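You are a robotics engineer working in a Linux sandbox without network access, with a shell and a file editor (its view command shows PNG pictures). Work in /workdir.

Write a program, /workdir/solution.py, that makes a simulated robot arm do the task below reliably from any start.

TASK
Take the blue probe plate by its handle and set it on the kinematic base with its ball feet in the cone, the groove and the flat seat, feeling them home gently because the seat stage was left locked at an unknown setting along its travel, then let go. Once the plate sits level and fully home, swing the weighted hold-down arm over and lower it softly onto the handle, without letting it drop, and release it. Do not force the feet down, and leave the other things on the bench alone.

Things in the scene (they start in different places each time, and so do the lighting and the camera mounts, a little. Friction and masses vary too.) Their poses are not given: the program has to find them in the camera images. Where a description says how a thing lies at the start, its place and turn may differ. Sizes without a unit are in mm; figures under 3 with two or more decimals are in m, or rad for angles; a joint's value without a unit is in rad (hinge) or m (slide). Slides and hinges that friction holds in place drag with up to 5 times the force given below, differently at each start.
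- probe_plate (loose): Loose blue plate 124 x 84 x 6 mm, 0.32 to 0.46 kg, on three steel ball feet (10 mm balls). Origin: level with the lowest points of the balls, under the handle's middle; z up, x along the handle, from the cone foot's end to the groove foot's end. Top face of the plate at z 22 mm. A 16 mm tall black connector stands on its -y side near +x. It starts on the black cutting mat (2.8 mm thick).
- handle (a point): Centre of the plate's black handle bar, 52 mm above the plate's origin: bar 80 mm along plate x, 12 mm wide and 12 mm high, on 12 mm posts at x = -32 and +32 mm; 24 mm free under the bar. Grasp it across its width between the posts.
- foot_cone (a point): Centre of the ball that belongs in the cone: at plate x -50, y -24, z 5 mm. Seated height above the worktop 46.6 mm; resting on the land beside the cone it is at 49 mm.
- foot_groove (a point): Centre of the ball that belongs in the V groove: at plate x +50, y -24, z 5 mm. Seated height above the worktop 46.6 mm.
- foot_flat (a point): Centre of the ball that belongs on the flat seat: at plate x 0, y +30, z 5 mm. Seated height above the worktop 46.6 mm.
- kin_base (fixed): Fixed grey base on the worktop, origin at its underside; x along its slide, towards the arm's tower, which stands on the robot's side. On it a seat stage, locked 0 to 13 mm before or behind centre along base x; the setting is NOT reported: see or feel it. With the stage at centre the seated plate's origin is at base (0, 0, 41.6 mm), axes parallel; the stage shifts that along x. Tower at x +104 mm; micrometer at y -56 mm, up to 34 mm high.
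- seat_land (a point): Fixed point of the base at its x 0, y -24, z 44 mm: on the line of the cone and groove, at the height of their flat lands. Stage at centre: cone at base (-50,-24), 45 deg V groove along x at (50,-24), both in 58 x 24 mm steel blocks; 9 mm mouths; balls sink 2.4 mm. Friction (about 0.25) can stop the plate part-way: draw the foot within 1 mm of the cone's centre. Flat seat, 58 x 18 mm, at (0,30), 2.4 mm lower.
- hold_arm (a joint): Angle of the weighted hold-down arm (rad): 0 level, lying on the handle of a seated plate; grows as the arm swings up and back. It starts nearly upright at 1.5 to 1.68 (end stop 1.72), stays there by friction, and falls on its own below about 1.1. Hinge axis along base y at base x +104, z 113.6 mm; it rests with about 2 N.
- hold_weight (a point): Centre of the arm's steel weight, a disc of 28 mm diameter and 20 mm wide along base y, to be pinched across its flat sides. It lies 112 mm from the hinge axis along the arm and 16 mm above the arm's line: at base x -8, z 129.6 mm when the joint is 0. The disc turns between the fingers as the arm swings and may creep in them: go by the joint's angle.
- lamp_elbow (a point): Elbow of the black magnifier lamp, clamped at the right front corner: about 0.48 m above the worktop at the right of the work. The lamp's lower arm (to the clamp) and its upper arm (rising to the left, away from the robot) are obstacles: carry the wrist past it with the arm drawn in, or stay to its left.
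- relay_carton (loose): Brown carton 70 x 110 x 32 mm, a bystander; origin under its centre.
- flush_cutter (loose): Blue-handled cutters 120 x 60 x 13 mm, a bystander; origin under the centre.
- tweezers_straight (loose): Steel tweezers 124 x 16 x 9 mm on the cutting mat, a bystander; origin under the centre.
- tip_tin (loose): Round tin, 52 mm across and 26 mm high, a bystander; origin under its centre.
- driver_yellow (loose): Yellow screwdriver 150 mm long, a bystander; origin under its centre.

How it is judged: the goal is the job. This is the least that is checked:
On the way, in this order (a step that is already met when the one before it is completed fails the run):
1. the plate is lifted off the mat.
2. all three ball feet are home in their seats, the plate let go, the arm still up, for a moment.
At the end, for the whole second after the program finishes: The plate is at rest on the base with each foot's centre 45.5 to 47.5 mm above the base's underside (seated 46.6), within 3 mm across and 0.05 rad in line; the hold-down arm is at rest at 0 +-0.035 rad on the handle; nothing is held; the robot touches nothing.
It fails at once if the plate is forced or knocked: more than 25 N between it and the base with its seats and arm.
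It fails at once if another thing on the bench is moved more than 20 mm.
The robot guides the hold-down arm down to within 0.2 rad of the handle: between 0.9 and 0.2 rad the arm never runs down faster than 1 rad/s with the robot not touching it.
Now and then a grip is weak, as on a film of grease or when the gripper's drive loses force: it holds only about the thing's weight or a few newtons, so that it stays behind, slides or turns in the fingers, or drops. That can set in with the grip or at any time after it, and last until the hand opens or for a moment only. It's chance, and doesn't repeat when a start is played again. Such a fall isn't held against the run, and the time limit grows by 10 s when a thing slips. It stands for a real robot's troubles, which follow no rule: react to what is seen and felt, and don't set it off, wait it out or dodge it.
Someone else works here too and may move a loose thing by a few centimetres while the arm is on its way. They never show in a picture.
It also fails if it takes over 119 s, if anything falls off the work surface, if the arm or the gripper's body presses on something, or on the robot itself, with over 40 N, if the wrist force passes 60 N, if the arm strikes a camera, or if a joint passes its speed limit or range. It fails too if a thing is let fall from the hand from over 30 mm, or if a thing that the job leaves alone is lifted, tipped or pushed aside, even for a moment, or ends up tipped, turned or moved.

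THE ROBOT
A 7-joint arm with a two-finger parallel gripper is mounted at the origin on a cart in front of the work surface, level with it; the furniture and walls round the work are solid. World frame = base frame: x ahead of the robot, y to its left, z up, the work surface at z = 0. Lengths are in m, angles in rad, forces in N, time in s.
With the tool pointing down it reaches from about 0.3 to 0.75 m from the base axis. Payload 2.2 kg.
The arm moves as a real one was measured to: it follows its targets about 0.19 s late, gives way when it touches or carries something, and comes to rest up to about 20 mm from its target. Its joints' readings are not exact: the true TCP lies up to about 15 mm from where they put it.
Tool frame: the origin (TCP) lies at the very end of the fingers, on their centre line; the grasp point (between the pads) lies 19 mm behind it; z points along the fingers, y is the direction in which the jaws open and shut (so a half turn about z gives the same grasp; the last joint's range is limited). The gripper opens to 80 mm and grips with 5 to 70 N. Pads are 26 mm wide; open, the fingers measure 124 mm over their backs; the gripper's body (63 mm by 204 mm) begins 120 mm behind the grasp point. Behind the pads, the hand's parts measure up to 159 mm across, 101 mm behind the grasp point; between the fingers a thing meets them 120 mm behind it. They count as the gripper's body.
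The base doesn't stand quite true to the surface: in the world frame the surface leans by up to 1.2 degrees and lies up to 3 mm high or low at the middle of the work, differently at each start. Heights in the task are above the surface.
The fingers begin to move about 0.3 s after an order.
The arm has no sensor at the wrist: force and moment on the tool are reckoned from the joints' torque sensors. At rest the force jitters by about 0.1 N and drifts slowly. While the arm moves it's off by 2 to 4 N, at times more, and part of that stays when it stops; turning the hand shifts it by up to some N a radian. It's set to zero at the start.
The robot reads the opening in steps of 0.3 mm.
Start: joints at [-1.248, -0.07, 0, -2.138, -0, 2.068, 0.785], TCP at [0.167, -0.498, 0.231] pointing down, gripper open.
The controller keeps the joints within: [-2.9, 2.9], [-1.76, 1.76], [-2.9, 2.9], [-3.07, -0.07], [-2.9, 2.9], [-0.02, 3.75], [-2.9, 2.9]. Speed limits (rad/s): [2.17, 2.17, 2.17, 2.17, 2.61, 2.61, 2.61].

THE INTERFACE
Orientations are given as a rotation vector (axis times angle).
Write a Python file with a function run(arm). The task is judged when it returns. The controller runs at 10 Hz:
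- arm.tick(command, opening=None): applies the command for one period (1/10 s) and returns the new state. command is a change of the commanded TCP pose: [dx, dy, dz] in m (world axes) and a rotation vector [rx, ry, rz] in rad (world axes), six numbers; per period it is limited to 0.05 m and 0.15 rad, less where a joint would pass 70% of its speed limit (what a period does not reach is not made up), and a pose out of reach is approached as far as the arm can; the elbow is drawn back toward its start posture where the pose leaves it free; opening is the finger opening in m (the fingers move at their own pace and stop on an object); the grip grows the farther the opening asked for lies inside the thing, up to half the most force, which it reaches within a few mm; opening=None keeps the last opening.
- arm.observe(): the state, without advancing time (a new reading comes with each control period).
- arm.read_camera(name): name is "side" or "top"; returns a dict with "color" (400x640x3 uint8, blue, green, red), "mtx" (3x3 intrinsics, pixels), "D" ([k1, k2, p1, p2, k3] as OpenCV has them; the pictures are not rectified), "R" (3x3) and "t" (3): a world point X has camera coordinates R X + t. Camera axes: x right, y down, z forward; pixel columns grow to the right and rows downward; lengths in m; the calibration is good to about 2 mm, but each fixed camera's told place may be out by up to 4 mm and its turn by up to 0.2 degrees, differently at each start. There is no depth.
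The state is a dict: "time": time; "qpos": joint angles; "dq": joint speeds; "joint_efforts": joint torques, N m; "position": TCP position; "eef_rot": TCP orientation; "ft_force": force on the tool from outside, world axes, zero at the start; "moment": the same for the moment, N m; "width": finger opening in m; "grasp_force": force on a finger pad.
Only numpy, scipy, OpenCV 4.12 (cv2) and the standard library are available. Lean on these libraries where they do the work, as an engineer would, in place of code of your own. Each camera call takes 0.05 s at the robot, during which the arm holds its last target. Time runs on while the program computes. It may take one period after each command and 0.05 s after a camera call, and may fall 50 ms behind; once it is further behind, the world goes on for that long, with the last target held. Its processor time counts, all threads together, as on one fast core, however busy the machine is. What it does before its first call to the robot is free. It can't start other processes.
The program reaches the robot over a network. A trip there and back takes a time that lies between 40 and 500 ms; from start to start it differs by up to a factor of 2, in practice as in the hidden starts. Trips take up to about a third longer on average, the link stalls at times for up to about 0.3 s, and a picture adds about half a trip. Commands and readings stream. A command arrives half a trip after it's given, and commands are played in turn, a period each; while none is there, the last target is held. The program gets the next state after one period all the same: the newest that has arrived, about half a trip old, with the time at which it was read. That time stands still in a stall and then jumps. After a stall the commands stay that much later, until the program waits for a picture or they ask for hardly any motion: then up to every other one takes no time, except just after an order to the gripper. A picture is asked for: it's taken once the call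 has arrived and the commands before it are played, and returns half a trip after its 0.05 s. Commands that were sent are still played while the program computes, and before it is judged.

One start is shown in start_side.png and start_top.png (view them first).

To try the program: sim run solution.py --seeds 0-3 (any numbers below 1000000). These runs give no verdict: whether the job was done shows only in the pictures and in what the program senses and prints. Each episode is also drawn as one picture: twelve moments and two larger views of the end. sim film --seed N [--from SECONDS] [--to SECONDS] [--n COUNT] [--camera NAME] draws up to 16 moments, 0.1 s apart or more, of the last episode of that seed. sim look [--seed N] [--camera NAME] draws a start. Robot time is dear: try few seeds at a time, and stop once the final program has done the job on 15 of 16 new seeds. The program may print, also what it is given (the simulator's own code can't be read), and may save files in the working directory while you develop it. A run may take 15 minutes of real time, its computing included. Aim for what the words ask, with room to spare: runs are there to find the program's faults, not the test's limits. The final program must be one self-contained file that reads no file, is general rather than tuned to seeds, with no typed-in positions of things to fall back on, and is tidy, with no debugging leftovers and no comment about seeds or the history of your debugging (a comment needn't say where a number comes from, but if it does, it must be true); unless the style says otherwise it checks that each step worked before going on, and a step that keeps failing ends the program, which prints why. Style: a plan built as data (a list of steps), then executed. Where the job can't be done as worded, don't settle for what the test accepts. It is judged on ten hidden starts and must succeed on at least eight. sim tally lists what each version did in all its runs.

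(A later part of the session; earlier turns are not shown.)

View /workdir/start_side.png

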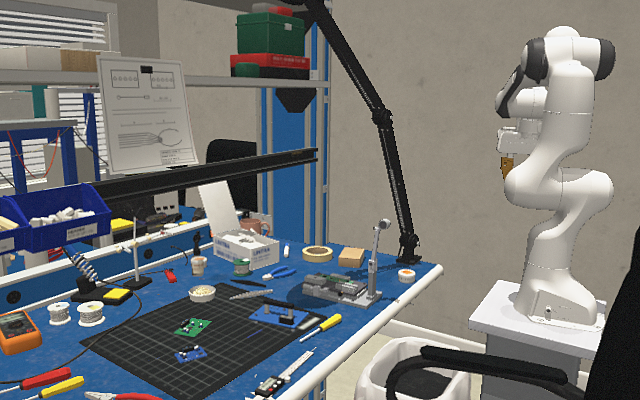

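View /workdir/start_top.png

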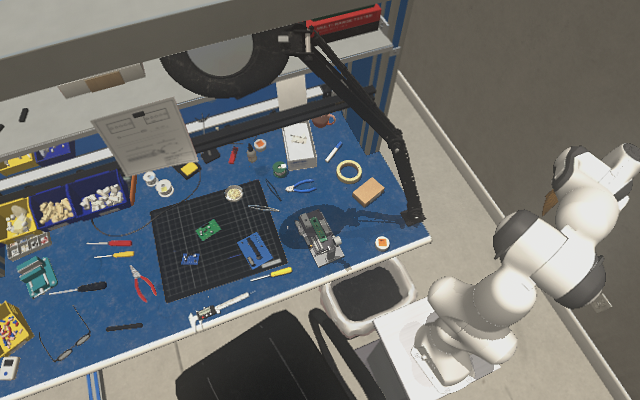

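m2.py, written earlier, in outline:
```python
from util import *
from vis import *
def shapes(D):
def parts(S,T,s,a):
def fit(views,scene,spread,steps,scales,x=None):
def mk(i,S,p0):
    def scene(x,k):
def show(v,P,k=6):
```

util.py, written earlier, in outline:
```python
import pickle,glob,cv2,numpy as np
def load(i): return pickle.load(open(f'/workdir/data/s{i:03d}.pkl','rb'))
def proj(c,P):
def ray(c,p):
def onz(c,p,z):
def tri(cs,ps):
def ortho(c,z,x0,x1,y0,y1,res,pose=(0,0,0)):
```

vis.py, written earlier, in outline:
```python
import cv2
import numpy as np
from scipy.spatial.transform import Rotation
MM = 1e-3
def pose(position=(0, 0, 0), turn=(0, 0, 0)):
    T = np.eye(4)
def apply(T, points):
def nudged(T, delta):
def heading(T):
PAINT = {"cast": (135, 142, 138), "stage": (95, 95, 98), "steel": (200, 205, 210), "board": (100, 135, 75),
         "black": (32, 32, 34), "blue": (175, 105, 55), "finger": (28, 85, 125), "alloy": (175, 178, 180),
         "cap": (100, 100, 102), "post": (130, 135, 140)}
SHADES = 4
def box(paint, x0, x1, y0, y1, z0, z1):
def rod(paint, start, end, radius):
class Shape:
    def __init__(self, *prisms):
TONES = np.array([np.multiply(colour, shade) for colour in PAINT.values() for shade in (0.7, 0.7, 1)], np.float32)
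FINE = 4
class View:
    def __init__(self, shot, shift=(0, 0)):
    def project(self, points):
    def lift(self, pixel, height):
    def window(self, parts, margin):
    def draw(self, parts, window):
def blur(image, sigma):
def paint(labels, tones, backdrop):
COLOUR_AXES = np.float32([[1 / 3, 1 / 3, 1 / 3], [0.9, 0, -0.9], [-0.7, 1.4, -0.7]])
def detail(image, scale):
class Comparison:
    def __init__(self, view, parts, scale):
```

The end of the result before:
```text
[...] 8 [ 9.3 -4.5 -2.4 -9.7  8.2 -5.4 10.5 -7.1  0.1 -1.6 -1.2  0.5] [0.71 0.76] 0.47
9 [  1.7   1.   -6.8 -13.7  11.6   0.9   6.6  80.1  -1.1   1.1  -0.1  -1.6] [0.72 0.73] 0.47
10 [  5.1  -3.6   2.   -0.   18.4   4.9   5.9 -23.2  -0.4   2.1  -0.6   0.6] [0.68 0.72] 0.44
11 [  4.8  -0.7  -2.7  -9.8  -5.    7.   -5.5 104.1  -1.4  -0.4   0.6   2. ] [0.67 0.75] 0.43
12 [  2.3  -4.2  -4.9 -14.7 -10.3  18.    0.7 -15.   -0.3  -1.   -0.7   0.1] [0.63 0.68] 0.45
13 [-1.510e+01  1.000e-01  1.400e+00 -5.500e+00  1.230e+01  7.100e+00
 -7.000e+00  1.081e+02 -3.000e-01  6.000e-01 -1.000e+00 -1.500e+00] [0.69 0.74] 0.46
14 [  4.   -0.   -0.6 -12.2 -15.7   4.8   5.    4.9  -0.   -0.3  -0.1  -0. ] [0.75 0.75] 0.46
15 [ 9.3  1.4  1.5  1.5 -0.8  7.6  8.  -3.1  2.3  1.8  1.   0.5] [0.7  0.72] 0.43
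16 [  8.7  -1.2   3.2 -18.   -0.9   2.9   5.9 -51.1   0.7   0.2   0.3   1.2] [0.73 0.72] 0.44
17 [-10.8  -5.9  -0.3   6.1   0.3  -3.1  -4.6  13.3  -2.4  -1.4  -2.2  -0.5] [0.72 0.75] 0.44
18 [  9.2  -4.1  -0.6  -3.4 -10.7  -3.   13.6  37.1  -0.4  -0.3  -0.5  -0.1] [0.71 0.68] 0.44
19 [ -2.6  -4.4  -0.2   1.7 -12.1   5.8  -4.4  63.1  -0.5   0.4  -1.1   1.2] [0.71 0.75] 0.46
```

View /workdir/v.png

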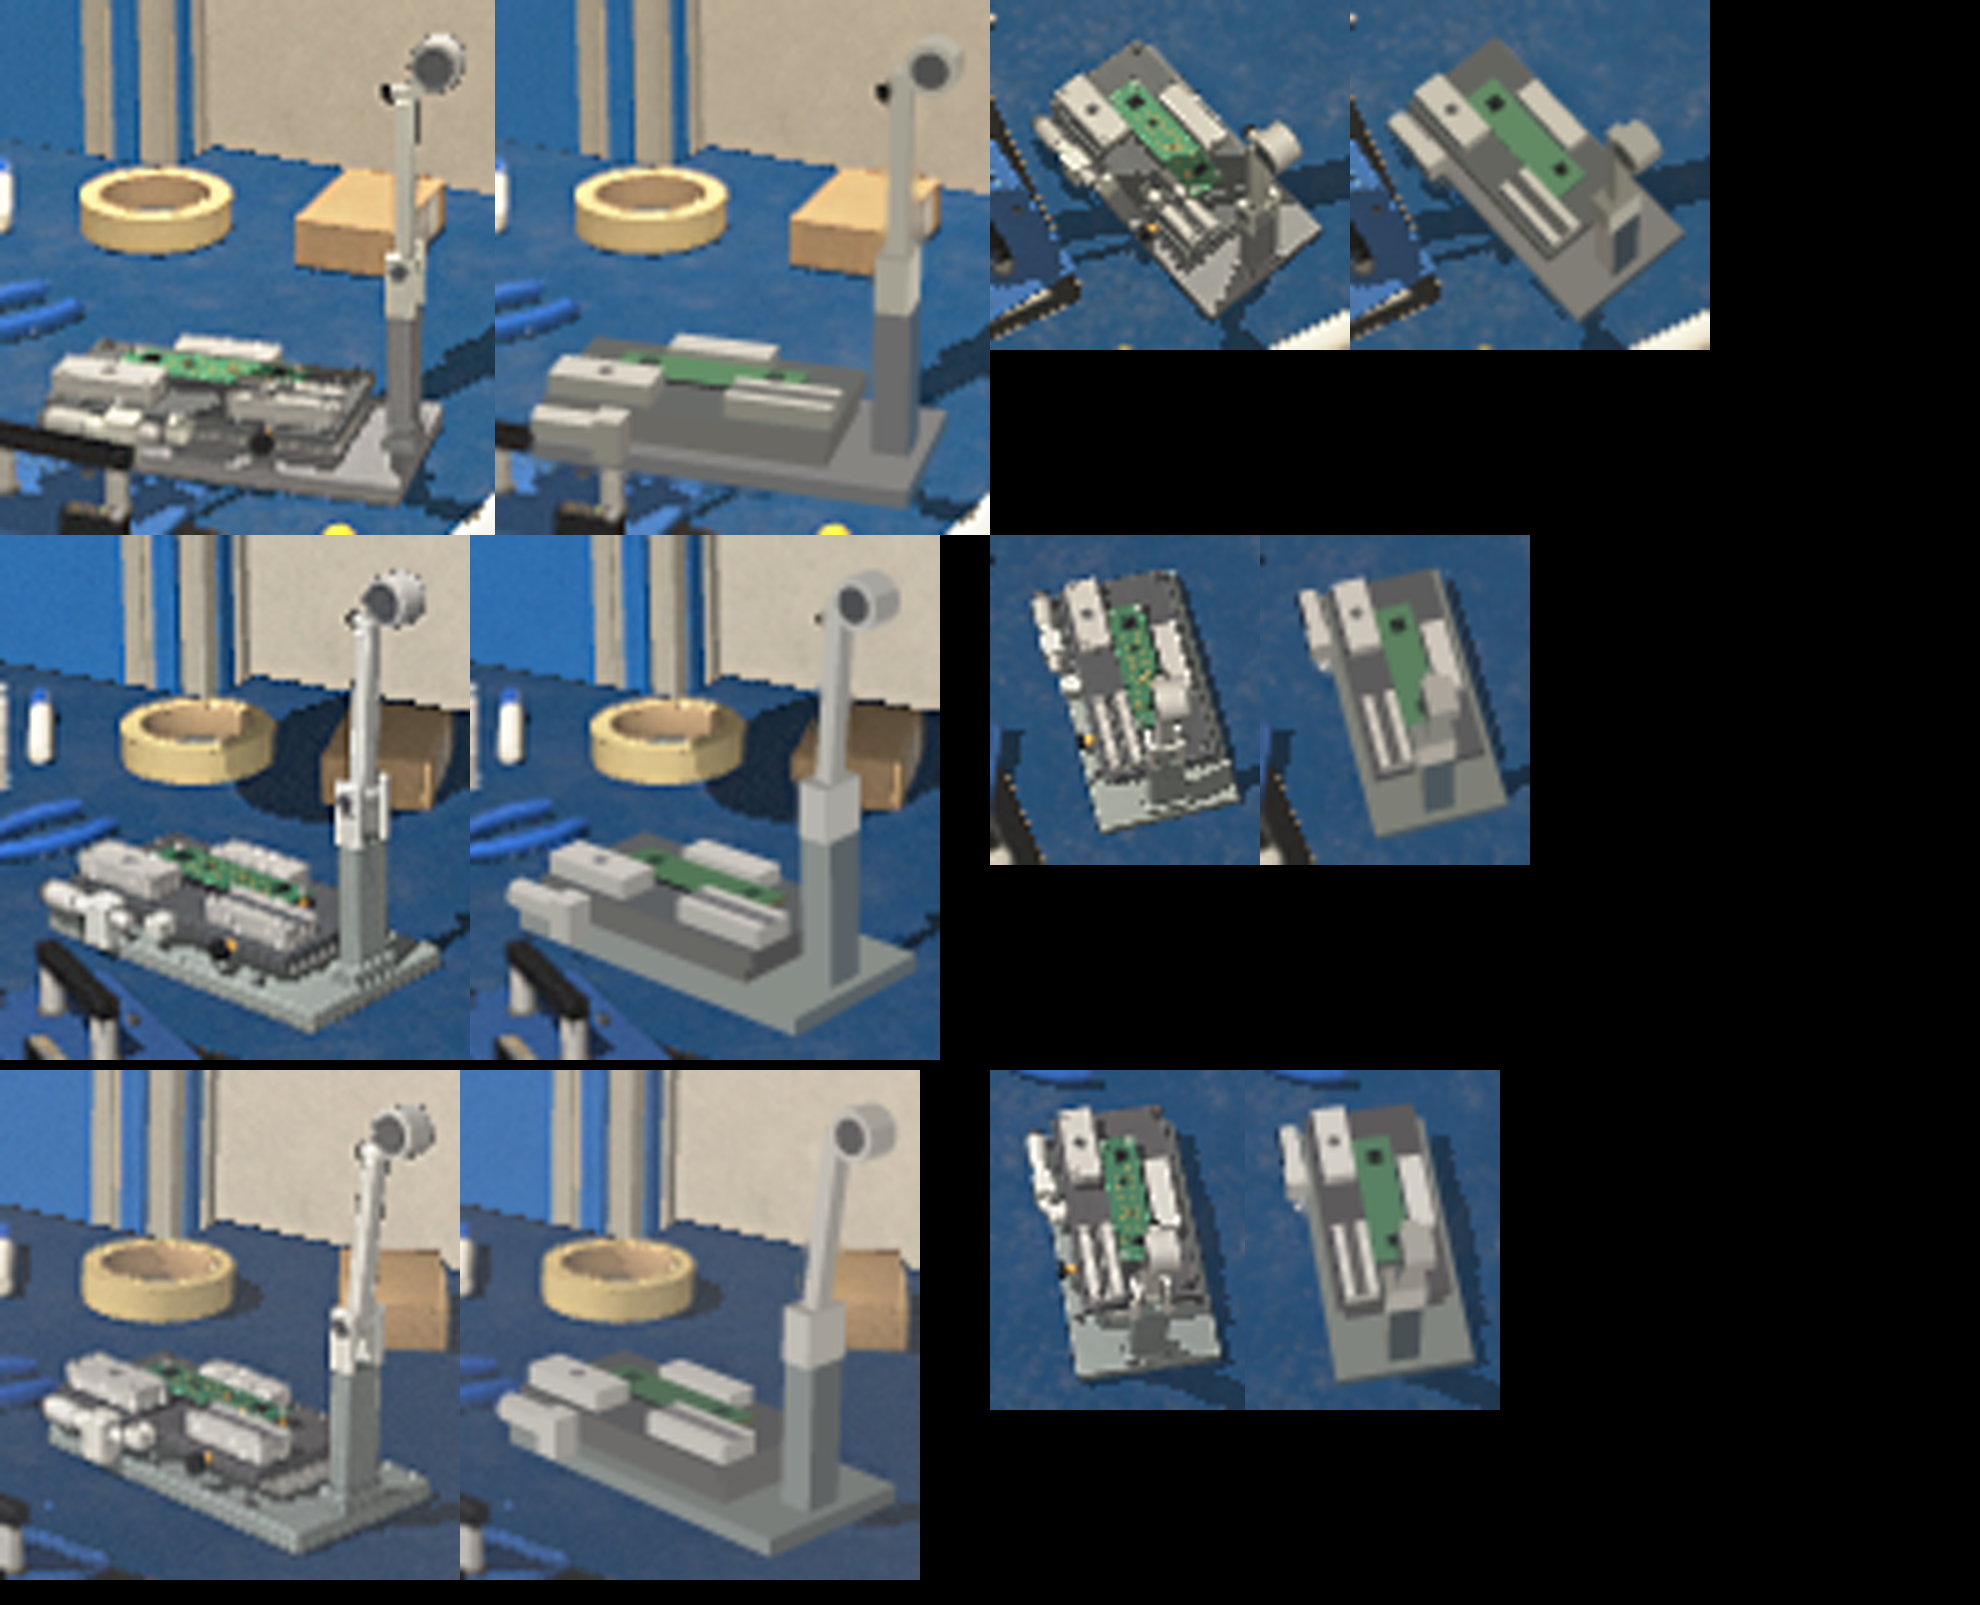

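```bash
cd /workdir; cat > m3.py <<'E'
from m2 import *
import m2,sys
from multiprocessing import Pool
np.set_printoptions(suppress=True,linewidth=200)
D.update(qx0=-3,qx1=9,qz0=20,qz=31,qy=-58,ox=50,oz=21,oy0=-58,oy1=-50,orad=6,ux=12,uy=14,uz=16,hx=112,hz=-12,sx0=-80)
for k in('gz',):D.pop(k)
def shapes(D):
    globals().update(D)
    under=Shape(box('cast',bx0,bx1,-by,by,0,bz),box('stage',-lx,lx,-ly,ly,bz,sz0))
    stage=Shape(box('stage',sx0,sx,-sy,sy,sz0,sz),box('steel',-29,29,21,39,sz,41.6),box('board',-px,px,py0,py1,pz0,pz),
      box('black',c1x-c1,c1x+c1,c1y-c1,c1y+c1,pz,pz+1.5),box('black',c2x-c2,c2x+c2,c2y-c2,c2y+c2,pz,pz+1.5),
      box('steel',-79,-21,-36,-12,sz,44),rod('cap',(-50,-24,43.9),(-50,-24,44),4.2),
      box('steel',21,79,-36,-12,sz,44),box('cap',21,79,-28.5,-19.5,43.9,44),box('steel',qx0,qx1,qy,-46,qz0,qz),rod('black',(ox,oy0,oz),(ox,oy1,oz),orad))
    front=Shape(rod('steel',(mx0,-56,mz),(mx1,-56,mz),mr),box('steel',nx0,nx1,-56-ny,-56+ny,bz,nz),
      box('cast',104-tx,104+tx,-ty,ty,bz,tz),box('alloy',104-kx,104+kx,-ky,ky,tz,kz),rod('cap',(104,-ky-1,113.6),(104,-ky,113.6),4))
    arm=Shape(box('alloy',-al,-8,-aw,aw,-ah,ah),rod('alloy',(-112,-10,16),(-112,10,16),14),rod('cap',(-112,-10.2,16),(-112,-10,16),cr))
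    return under,stage,front,arm
for k in('ux','uy','uz','hx','hz'):D.pop(k)
P0=np.load('p0.npy')
def work(a):
    i,D,x=a;S=[shapes(D)];S0=S[0];views,scene=mk(i,S,P0[i])
    x,ag,_=fit(views,scene,spread,steps,[1,1],x)
    alt=[(shapes({**D,k:D[k]+.8}),shapes({**D,k:D[k]-.8})) for k in D];H=0;g=0
    for j,v in enumerate(views):
        S[0]=S0;c=Comparison(v,scene(x,j),1);r=c.seen-c.predict(scene(x,j));J=[]
        for d in np.diag(steps):J.append((c.predict(scene(x+d,j))-c.predict(scene(x-d,j)))/(2*d.sum()))
        for a,b in alt:
            S[0]=a;pa=c.predict(scene(x,j));S[0]=b;J.append((pa-c.predict(scene(x,j)))/1.6)
        J=np.stack(J,-1);w=1/(1+(r**2).sum(1)/.07**2)/.07**2
        Jw=(J*w[:,None,None]).reshape(-1,J.shape[-1]);H=H+Jw.T@J.reshape(Jw.shape);g=g+Jw.T@r.ravel()
    n=len(x);A=H[:n,:n]+np.diag(1/spread**2);B=H[:n,n:];ga=g[:n]-x/spread**2
    return x,ag,H[n:,n:]-B.T@np.linalg.solve(A,B),g[n:]-B.T@np.linalg.solve(A,ga)
if __name__=='__main__':
    X=list(np.load('X.npy'))
    with Pool(4) as p:
        for it in range(14):
            R=p.map(work,[(i,D,X[i]) for i in range(20)]);X=[r[0] for r in R]
            d=np.linalg.solve(sum(r[2] for r in R)+np.eye(len(D))*.3,sum(r[3] for r in R))
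            D={k:D[k]+np.clip(1.5*e,-2,2) for k,e in zip(D,d)};print(np.mean([r[1] for r in R],0),np.abs(d).max())
    print({k:round(float(v),1) for k,v in D.items()});X=np.array(X);print((X*([1e3]*8+[1]*4)).round(1));print((X*([1e3]*8+[1]*4)).mean(0).round(2))
    np.save('X2.npy',X);pickle.dump(D,open('D.pkl','wb'));ims=[];S=[shapes(D)]
    for i in(3,9,16):
        views,scene=mk(i,S,P0[i]);ims+=[show(views[k],scene(X[i],k),5) for k in(0,1)]
    sheet(ims,2)
E
OMP_NUM_THREADS=1 python3 m3.py
```

View /workdir/v.png

```text
[0.70185506 0.7255249 ] 2.507932858870759
[0.7615813  0.80636376] 2.746759836079005
[0.79916537 0.8394371 ] 2.5167263488453977
[0.81835496 0.8541853 ] 1.7198816258734289
[0.835441  0.8670044] 1.259815651990324
[0.84157574 0.8673919 ] 1.0170779201014888
[0.84145325 0.86767197] 0.891088352614388
[0.84160995 0.8680469 ] 0.6428503444472796
[0.8422085 0.8680414] 0.6281320615485383
[0.8452813 0.8701398] 0.9071775739594553
[0.8473214 0.8702944] 0.8657285896240915
[0.8448194 0.8660923] 1.3211517875916357
[0.8442604  0.86796886] 0.2776755037941929
[0.8452883 0.8680868] 0.6669039963505292
{'bx0': -85.8, 'bx1': 112.9, 'by': 52.3, 'bz': 10.6, 'sx': 81.3, 'sy': 42.7, 'sz0': 12.3, 'sz': 30.8, 'lx': 70.7, 'ly': 39.8, 'px': 51.4, 'py0': -9.6, 'py1': 17.1, 'pz': 39.2, 'pz0': 31.1, 'c1x': -36.0, 'c1y': 4.8, 'c1': 4.5, 'c2x': 37.1, 'c2y': 7.1, 'c2': 3.8, 'tx': 6.4, 'ty': 12.0, 'tz': 89.1, 'kx': 6.7, 'ky': 13.4, 'kz': 122.6, 'mx0': -80.2, 'mx1': -34.0, 'mz': 24.4, 'mr': 7.1, 'nx0': -45.1, 'nx1': -26.2, 'nz': 33.8, 'ny': 7.1, 'qx0': -6.1, 'qx1': 5.6, 'qz': 32.1, 'aw': 4.7, 'ah': 4.9, 'al': 100.7, 'cr': 11.0, 'qz0': 22.3, 'qy': -56.1, 'ox': 43.4, 'oz': 17.6, 'oy0': -54.9, 'oy1': -47.5, 'orad': 6.5, 'sx0': -80.9}
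[[  3.4   2.5  -0.8   7.7   3.   -2.1   7.3  73.4   0.9   1.4   0.8  -0.9]
 [ -1.1  -2.2  -0.7  -1.6  17.  -13.8  -5.  -13.7   2.1  -1.    0.5   1.4]
 [  6.8   3.   -1.7  14.1  -8.7  10.6   2.   32.8   1.6   1.4   1.3   0.8]
 [-10.5   5.1  -2.5   3.1 -17.9  -4.5 -10.7 -11.9   1.1  -1.5   1.5  -0.5]
 [  8.8  -5.4  -3.3  -4.9  15.3  -5.    2.2 -18.5  -0.5   0.2   0.    1.9]
 [-13.2  -3.5  -4.2  12.7   2.2  -4.8 -11.4 -16.4  -2.   -0.5  -1.3   0.1]
 [  7.3   4.3  -1.9   5.2  14.4 -18.   11.7  25.4   1.4  -1.9   1.1  -0.9]
 [ -7.3   6.8  -1.1  17.7  -7.5   3.5  -5.5  67.2   1.5  -1.3   1.2  -0.8]
 [  8.9  -3.8  -1.8  -5.6  11.3 -10.9   9.1 -15.6   0.6  -1.5  -0.8   0.8]
 [  5.3   1.8  -7.3  -7.7  16.3  -6.4   4.9  77.2   0.7   1.2   0.6  -0.5]
 [  3.4  -1.1  -3.5  10.4  16.8  -4.7  -0.6 -69.1   0.7   0.3   0.2   1. ]
 [  3.4  -0.2  -5.5  -3.8  -5.1   0.3  -9.7  74.7  -0.9  -1.2   0.9   2.6]
 [ -2.7   3.1  -2.5  -9.4  -8.3   4.4  -4.7 -49.6   0.7  -1.    0.9   0.1]
 [-16.6   3.7  -0.6   4.2  14.8  -2.9 -11.4  79.8   0.9  -0.3   0.2  -1. ]
 [  4.4  -3.4  -2.4  -9.7  -6.7  -6.1   3.6  15.7  -0.3  -0.5  -0.6   0.5]
 [  8.   -1.7  -2.4  11.5  -5.6   0.9   1.3 -62.    2.6   1.4   0.4   1.6]
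 [  4.3   4.9   4.5 -10.5   1.   -2.2   2.9 -81.9   1.3  -0.2   1.6   0.8]
 [ -9.9  -2.3   2.2  11.2  -1.4  -4.9  -7.7 -17.6  -0.6  -0.8  -0.9   0.6]
 [ 12.1  -2.2  -4.5   4.3 -12.1  -3.9  11.6  19.    1.1  -1.5   0.3   0.1]
 [ -1.5  -2.5  -2.1   8.7 -11.8   2.5  -5.9  41.1   0.6  -0.3  -0.5   1.5]]
[ 0.66  0.35 -2.1   2.89  1.35 -3.39 -0.8   7.51  0.67 -0.39  0.36  0.46]
```

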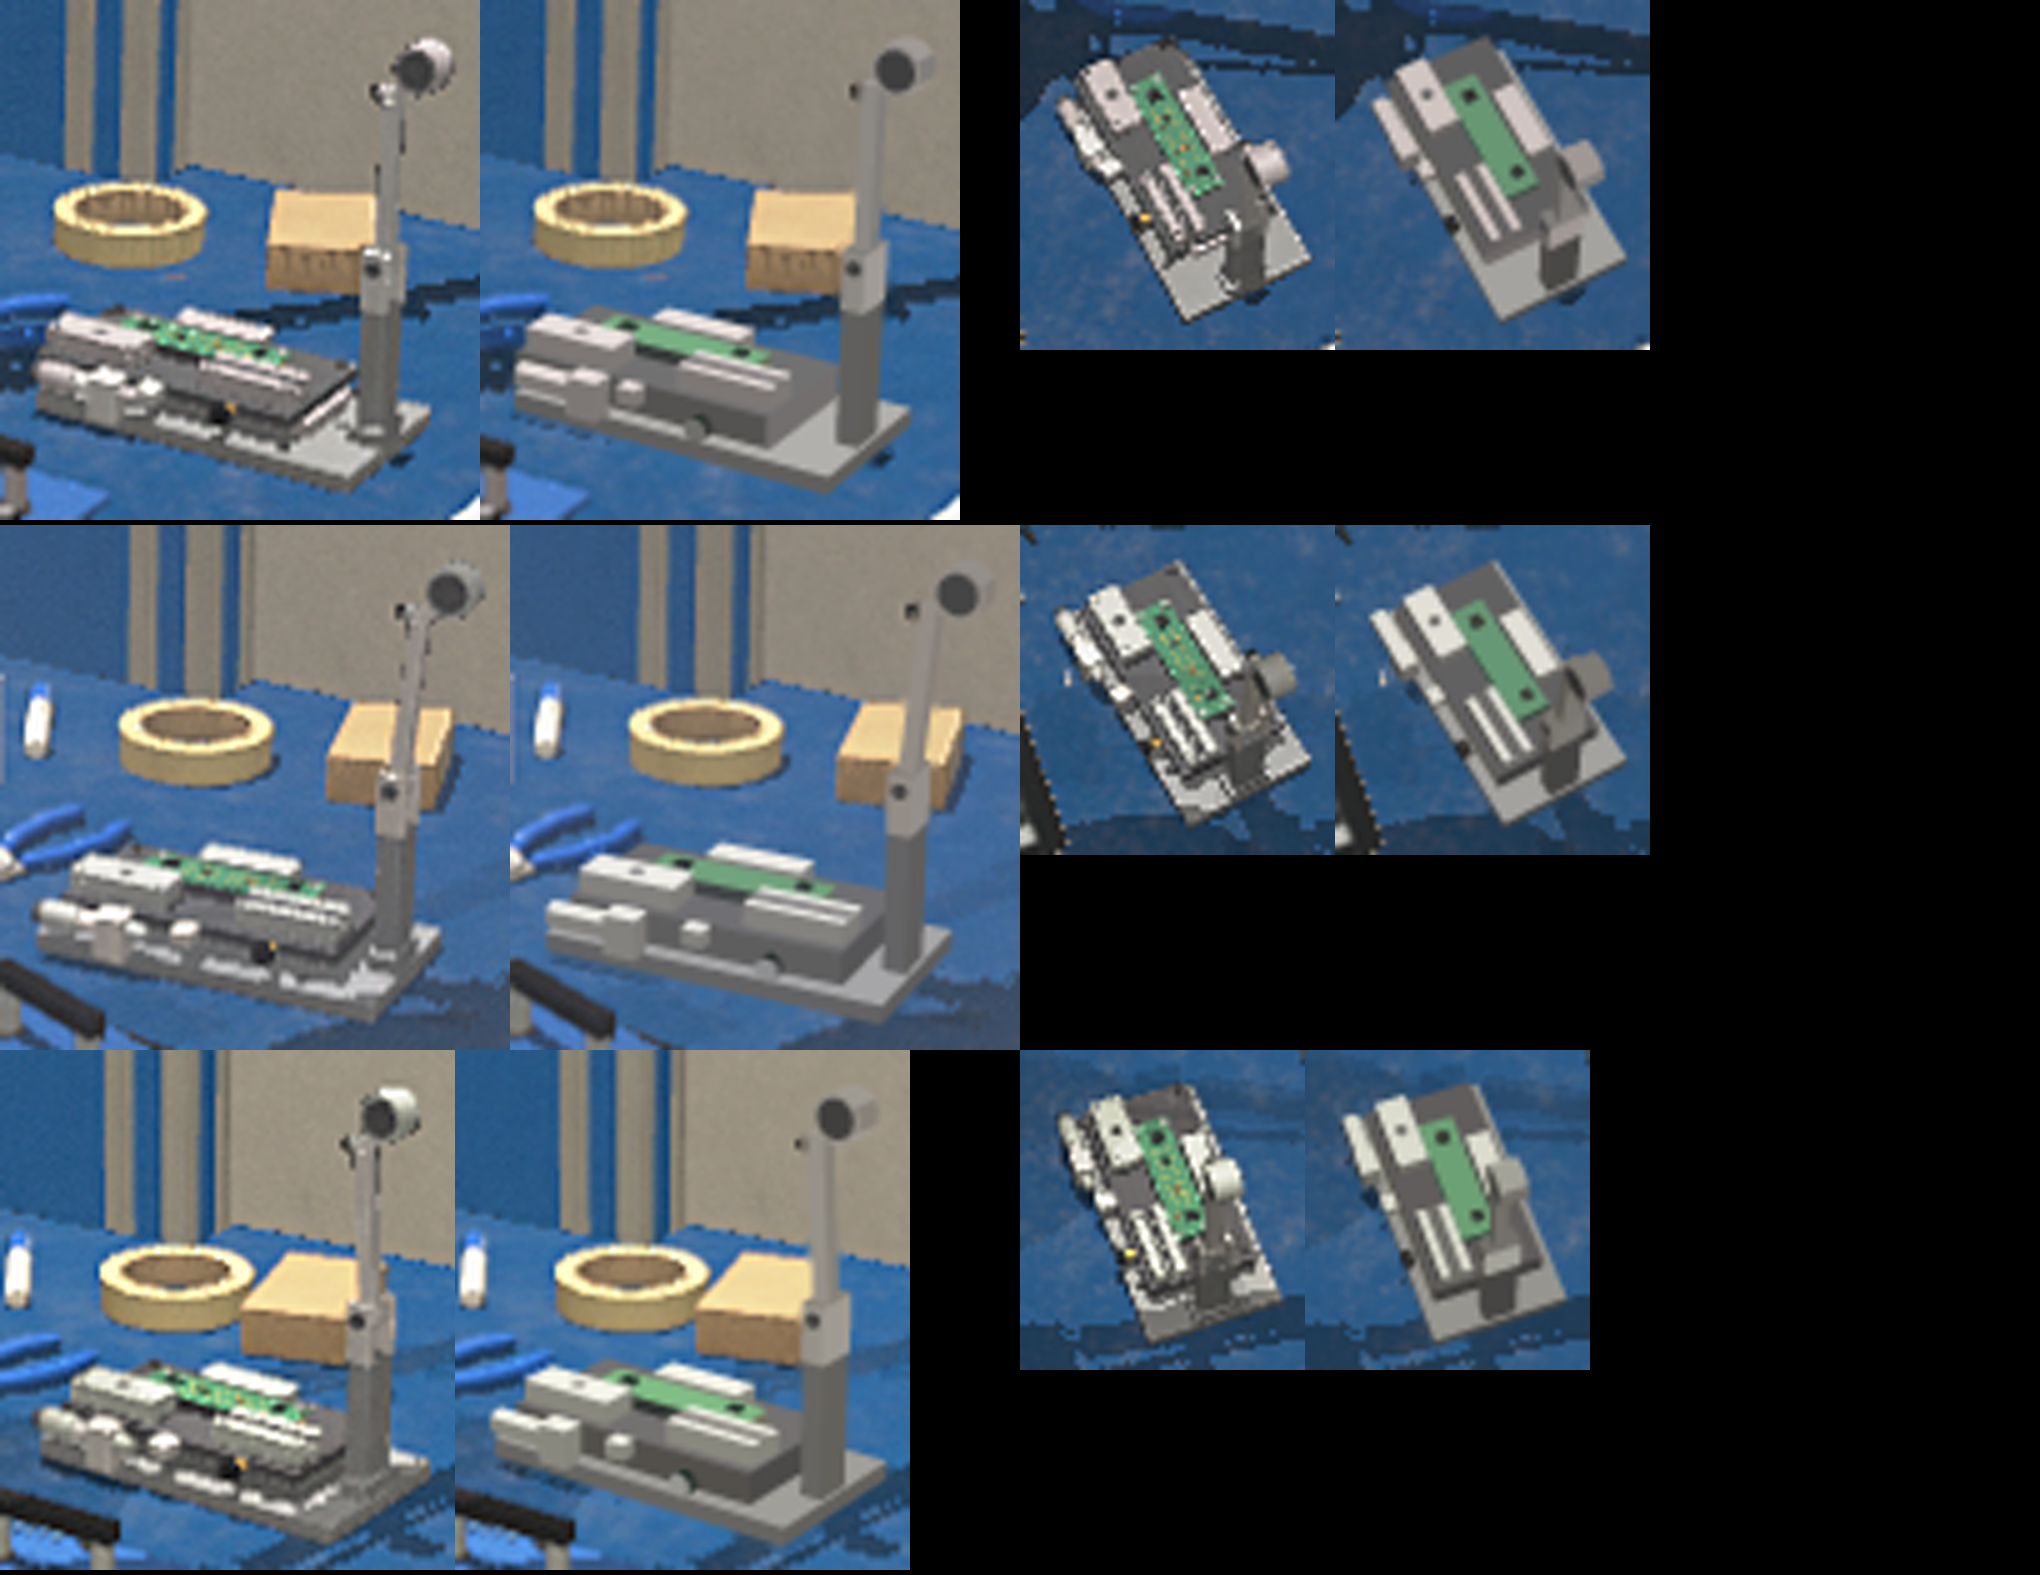

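```bash
cd /workdir; cat >> vis.py <<'E'


LINKS = [(0, 0.333, 0), (0, 0, -1), (0, 0.316, 1), (0.0825, 0, 1), (-0.0825, 0.384, -1), (0, 0, 1), (0.088, 0, 1)]


def link_frames(angles):
    frames, T = [], np.eye(4)
    for (a, d, twist), angle in zip(LINKS, angles):
        T = T @ pose((a, 0, 0), (twist * np.pi / 2, 0, 0)) @ pose((0, 0, d), (0, 0, angle))
        frames.append(T)
    return frames


def jacobian(angles, tip):
    return np.array([np.r_[np.cross(T[:3, 2], tip - T[:3, 3]), T[:3, 2]] for T in link_frames(angles)]).T
E
python3 - <<'E'
from util import *
from vis import *
from scipy.spatial.transform import Rotation as Ro
L,pics=pickle.load(open('data/e1.pkl','rb'))
g=lambda k:np.array([l[k] for l in L]);t=g('time')
for l in L[::100]:
    print((np.linalg.inv(link_frames(l['qpos'])[6])@pose(l['position'],l['eef_rot'])).round(4)[:3].ravel(),l['qpos'].round(2))
cp,cr=g('cp'),g('cr');E=[]
for k,l in enumerate(L):
    j=max(k-3,0)
    e=np.r_[cp[j]-l['position'],(Ro.from_rotvec(cr[j])*Ro.from_rotvec(l['eef_rot']).inv()).as_rotvec()]
    E.append(np.linalg.pinv(jacobian(l['qpos'],l['position']))@e)
E=np.array(E);m=(t>13)&(t<34);q=g('qpos')
plot([(f'j{j+1} err,q mrad',t[m],np.c_[E[m,j],q[m,j]-q[m,j].mean()]*1e3) for j in range(7)])
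ims=[]
for p in pics[0],pics[3],pics[4]:
    v=View(p['top']);F=link_frames(p['s']['qpos']);im=cv2.resize(p['top']['color'],None,fx=4,fy=4,interpolation=cv2.INTER_CUBIC)
    for k,c,r in [(4,(0,.08,0),.055),(4,(0,.085,-.06),.04),(4,(0,.075,-.12),.035),(4,(0,.05,-.18),.05),(4,(0,0,-.25),.06),(5,(0,0,0),.06),(6,(0,0,0),.05),(6,(0,0,.08),.05)]:
        P=apply(F[k],c);u=v.project(P)[0];cv2.circle(im,tuple(np.int32(u*4+1.5)),int(4*r*v.K[0,0]/(v.R@P+v.t)[2]),(0,0,255))
    u=np.int32(v.project(p['s']['position'])[0]*4);ims.append(im[u[1]-350:u[1]+250,u[0]-200:u[0]+400])
cv2.imwrite('v.png',np.hstack(ims))
E
```

View /workdir/p.png

View /workdir/v.png

```text
[ 0.7074  0.7068 -0.     -0.     -0.7068  0.7074 -0.     -0.     -0.
  0.      1.      0.3123] [-1.25 -0.06 -0.   -2.14  0.    2.07  0.78]
[ 0.7074  0.7068 -0.     -0.     -0.7068  0.7074  0.     -0.      0.
  0.      1.      0.3123] [ 0.54  0.36  0.03 -1.84 -0.03  2.17  1.74]
[ 0.7074  0.7068 -0.     -0.     -0.7068  0.7074 -0.      0.      0.
  0.      1.      0.3123] [ 0.39  0.06 -0.   -2.27 -0.02  2.31  1.37]
[ 0.7074  0.7068 -0.     -0.     -0.7068  0.7074 -0.     -0.      0.
  0.      1.      0.3123] [ 0.36  0.09 -0.   -2.27 -0.02  2.33  1.35]
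```

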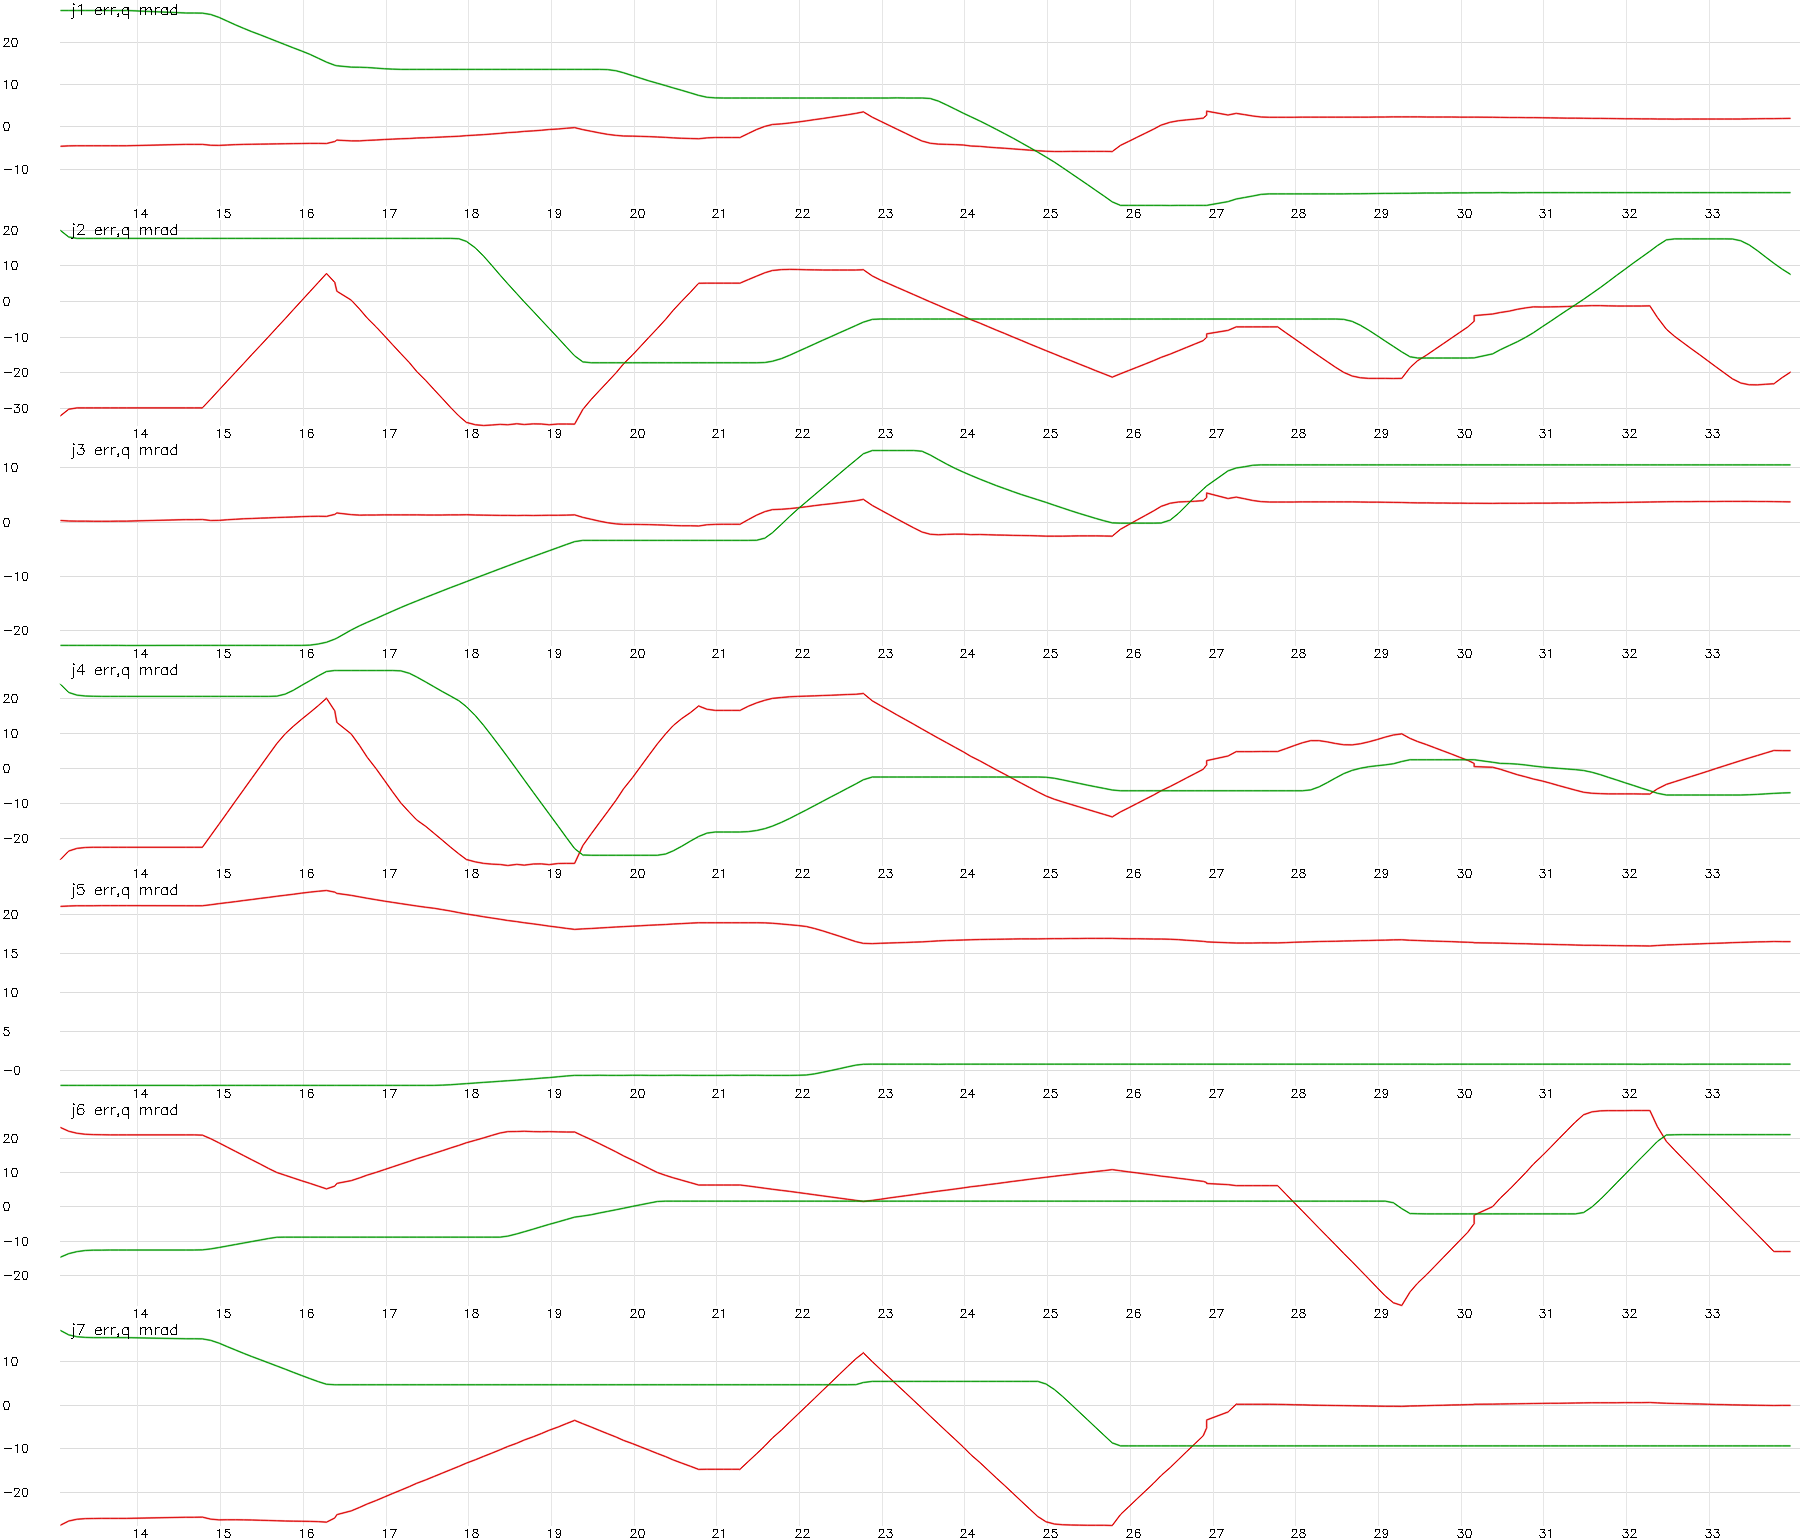

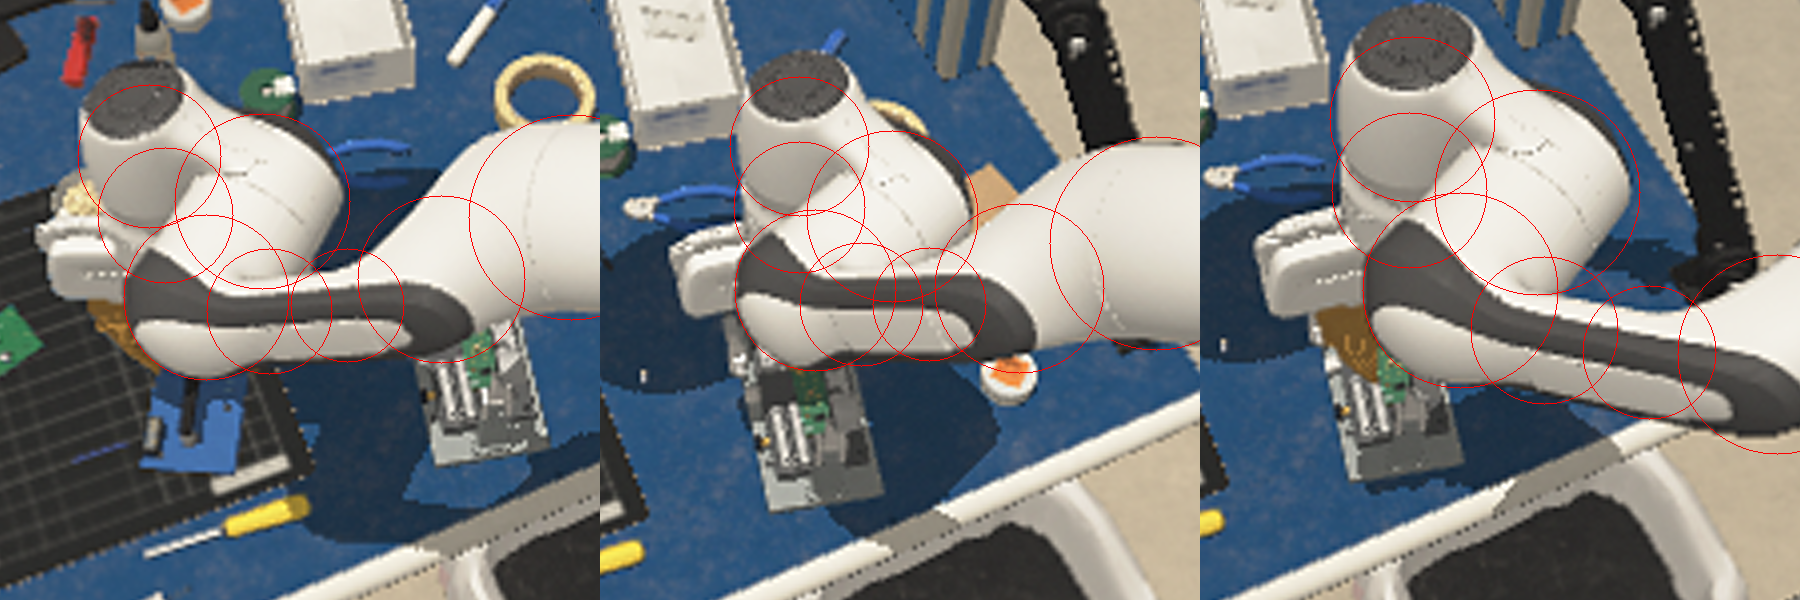

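```bash
cd /workdir; python3 - <<'E'
from util import *
from vis import *
from scipy.spatial.transform import Rotation as Ro
np.set_printoptions(suppress=True,linewidth=200,precision=3)
L,pics=pickle.load(open('data/e1.pkl','rb'))
g=lambda k:np.array([l[k] for l in L]);t=g('time')
cp,cr=g('cp'),g('cr');q=g('qpos');m=(t>13)&(t<34)
Kq=np.array([40,30,50,25,35,25,10.])
out=[]
for kx in(400,750):
  T=[]
  for k,l in enumerate(L):
    j=max(k-3,0)
    e=np.r_[cp[j]-l['position'],(Ro.from_rotvec(cr[j])*Ro.from_rotvec(l['eef_rot']).inv()).as_rotvec()]
    J=jacobian(l['qpos'],l['position']);F=link_frames(l['qpos'])[6];Jf=jacobian(l['qpos'],apply(F,(0,0,.107)))
    K=np.diag(Kq)+Jf.T@np.diag([kx]*3+[15]*3)@Jf
    T.append(K@np.linalg.pinv(J)@e)
    if k==200:print(np.linalg.inv(J@np.linalg.inv(K)@J.T),'\n',J@np.linalg.inv(K)@J.T*1e3)
  out.append(np.array(T))
v=np.gradient(q,axis=0)
plot([(f'j{j+1} tau400,tau750,moving',t[m],np.c_[out[0][m,j],out[1][m,j],np.clip(v[m,j]*1e3,-.3,.3)]) for j in range(7)])
E
```

View /workdir/p.png

```text
[[ 878.888  147.062   -7.175  -49.109  250.457    3.535]
 [ 147.062  578.902   -1.212 -149.364   50.261  -17.366]
 [  -7.175   -1.212  653.078  -27.628   74.936   -0.602]
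 [ -49.109 -149.364  -27.628  121.794   -4.333   11.786]
 [ 250.457   50.261   74.936   -4.333  132.865    3.442]
 [   3.535  -17.366   -0.602   11.786    3.442   24.625]] 
 [[ 2.842  0.097  0.746  1.24  -5.772 -0.108]
 [ 0.097  2.679  0.291  3.299 -1.266  0.48 ]
 [ 0.746  0.291  1.873  0.99  -2.542  0.025]
 [ 1.24   3.299  0.99  13.204 -3.618 -3.641]
 [-5.772 -1.266 -2.542 -3.618 20.233 -1.222]
 [-0.108  0.48   0.025 -3.641 -1.222 42.877]]
[[1228.888  147.062   -7.175  -49.109  322.299    2.287]
 [ 147.062  928.902   -1.212 -221.205   50.261  -16.719]
 [  -7.175   -1.212 1003.078  -26.379   74.289   -0.602]
 [ -49.109 -221.205  -26.379  136.545   -4.335   11.653]
 [ 322.299   50.261   74.289   -4.335  147.612    3.186]
 [   2.287  -16.719   -0.602   11.653    3.186   24.631]] 
 [[ 2.09   0.145  0.393  0.902 -4.786  0.107]
 [ 0.145  1.817  0.15   3.003 -0.922 -0.078]
 [ 0.393  0.15   1.123  0.554 -1.459  0.02 ]
 [ 0.902  3.003  0.554 12.85  -2.812 -3.748]
 [-4.786 -0.922 -1.459 -2.812 18.217 -1.243]
 [ 0.107 -0.078  0.02  -3.748 -1.243 42.471]]
```

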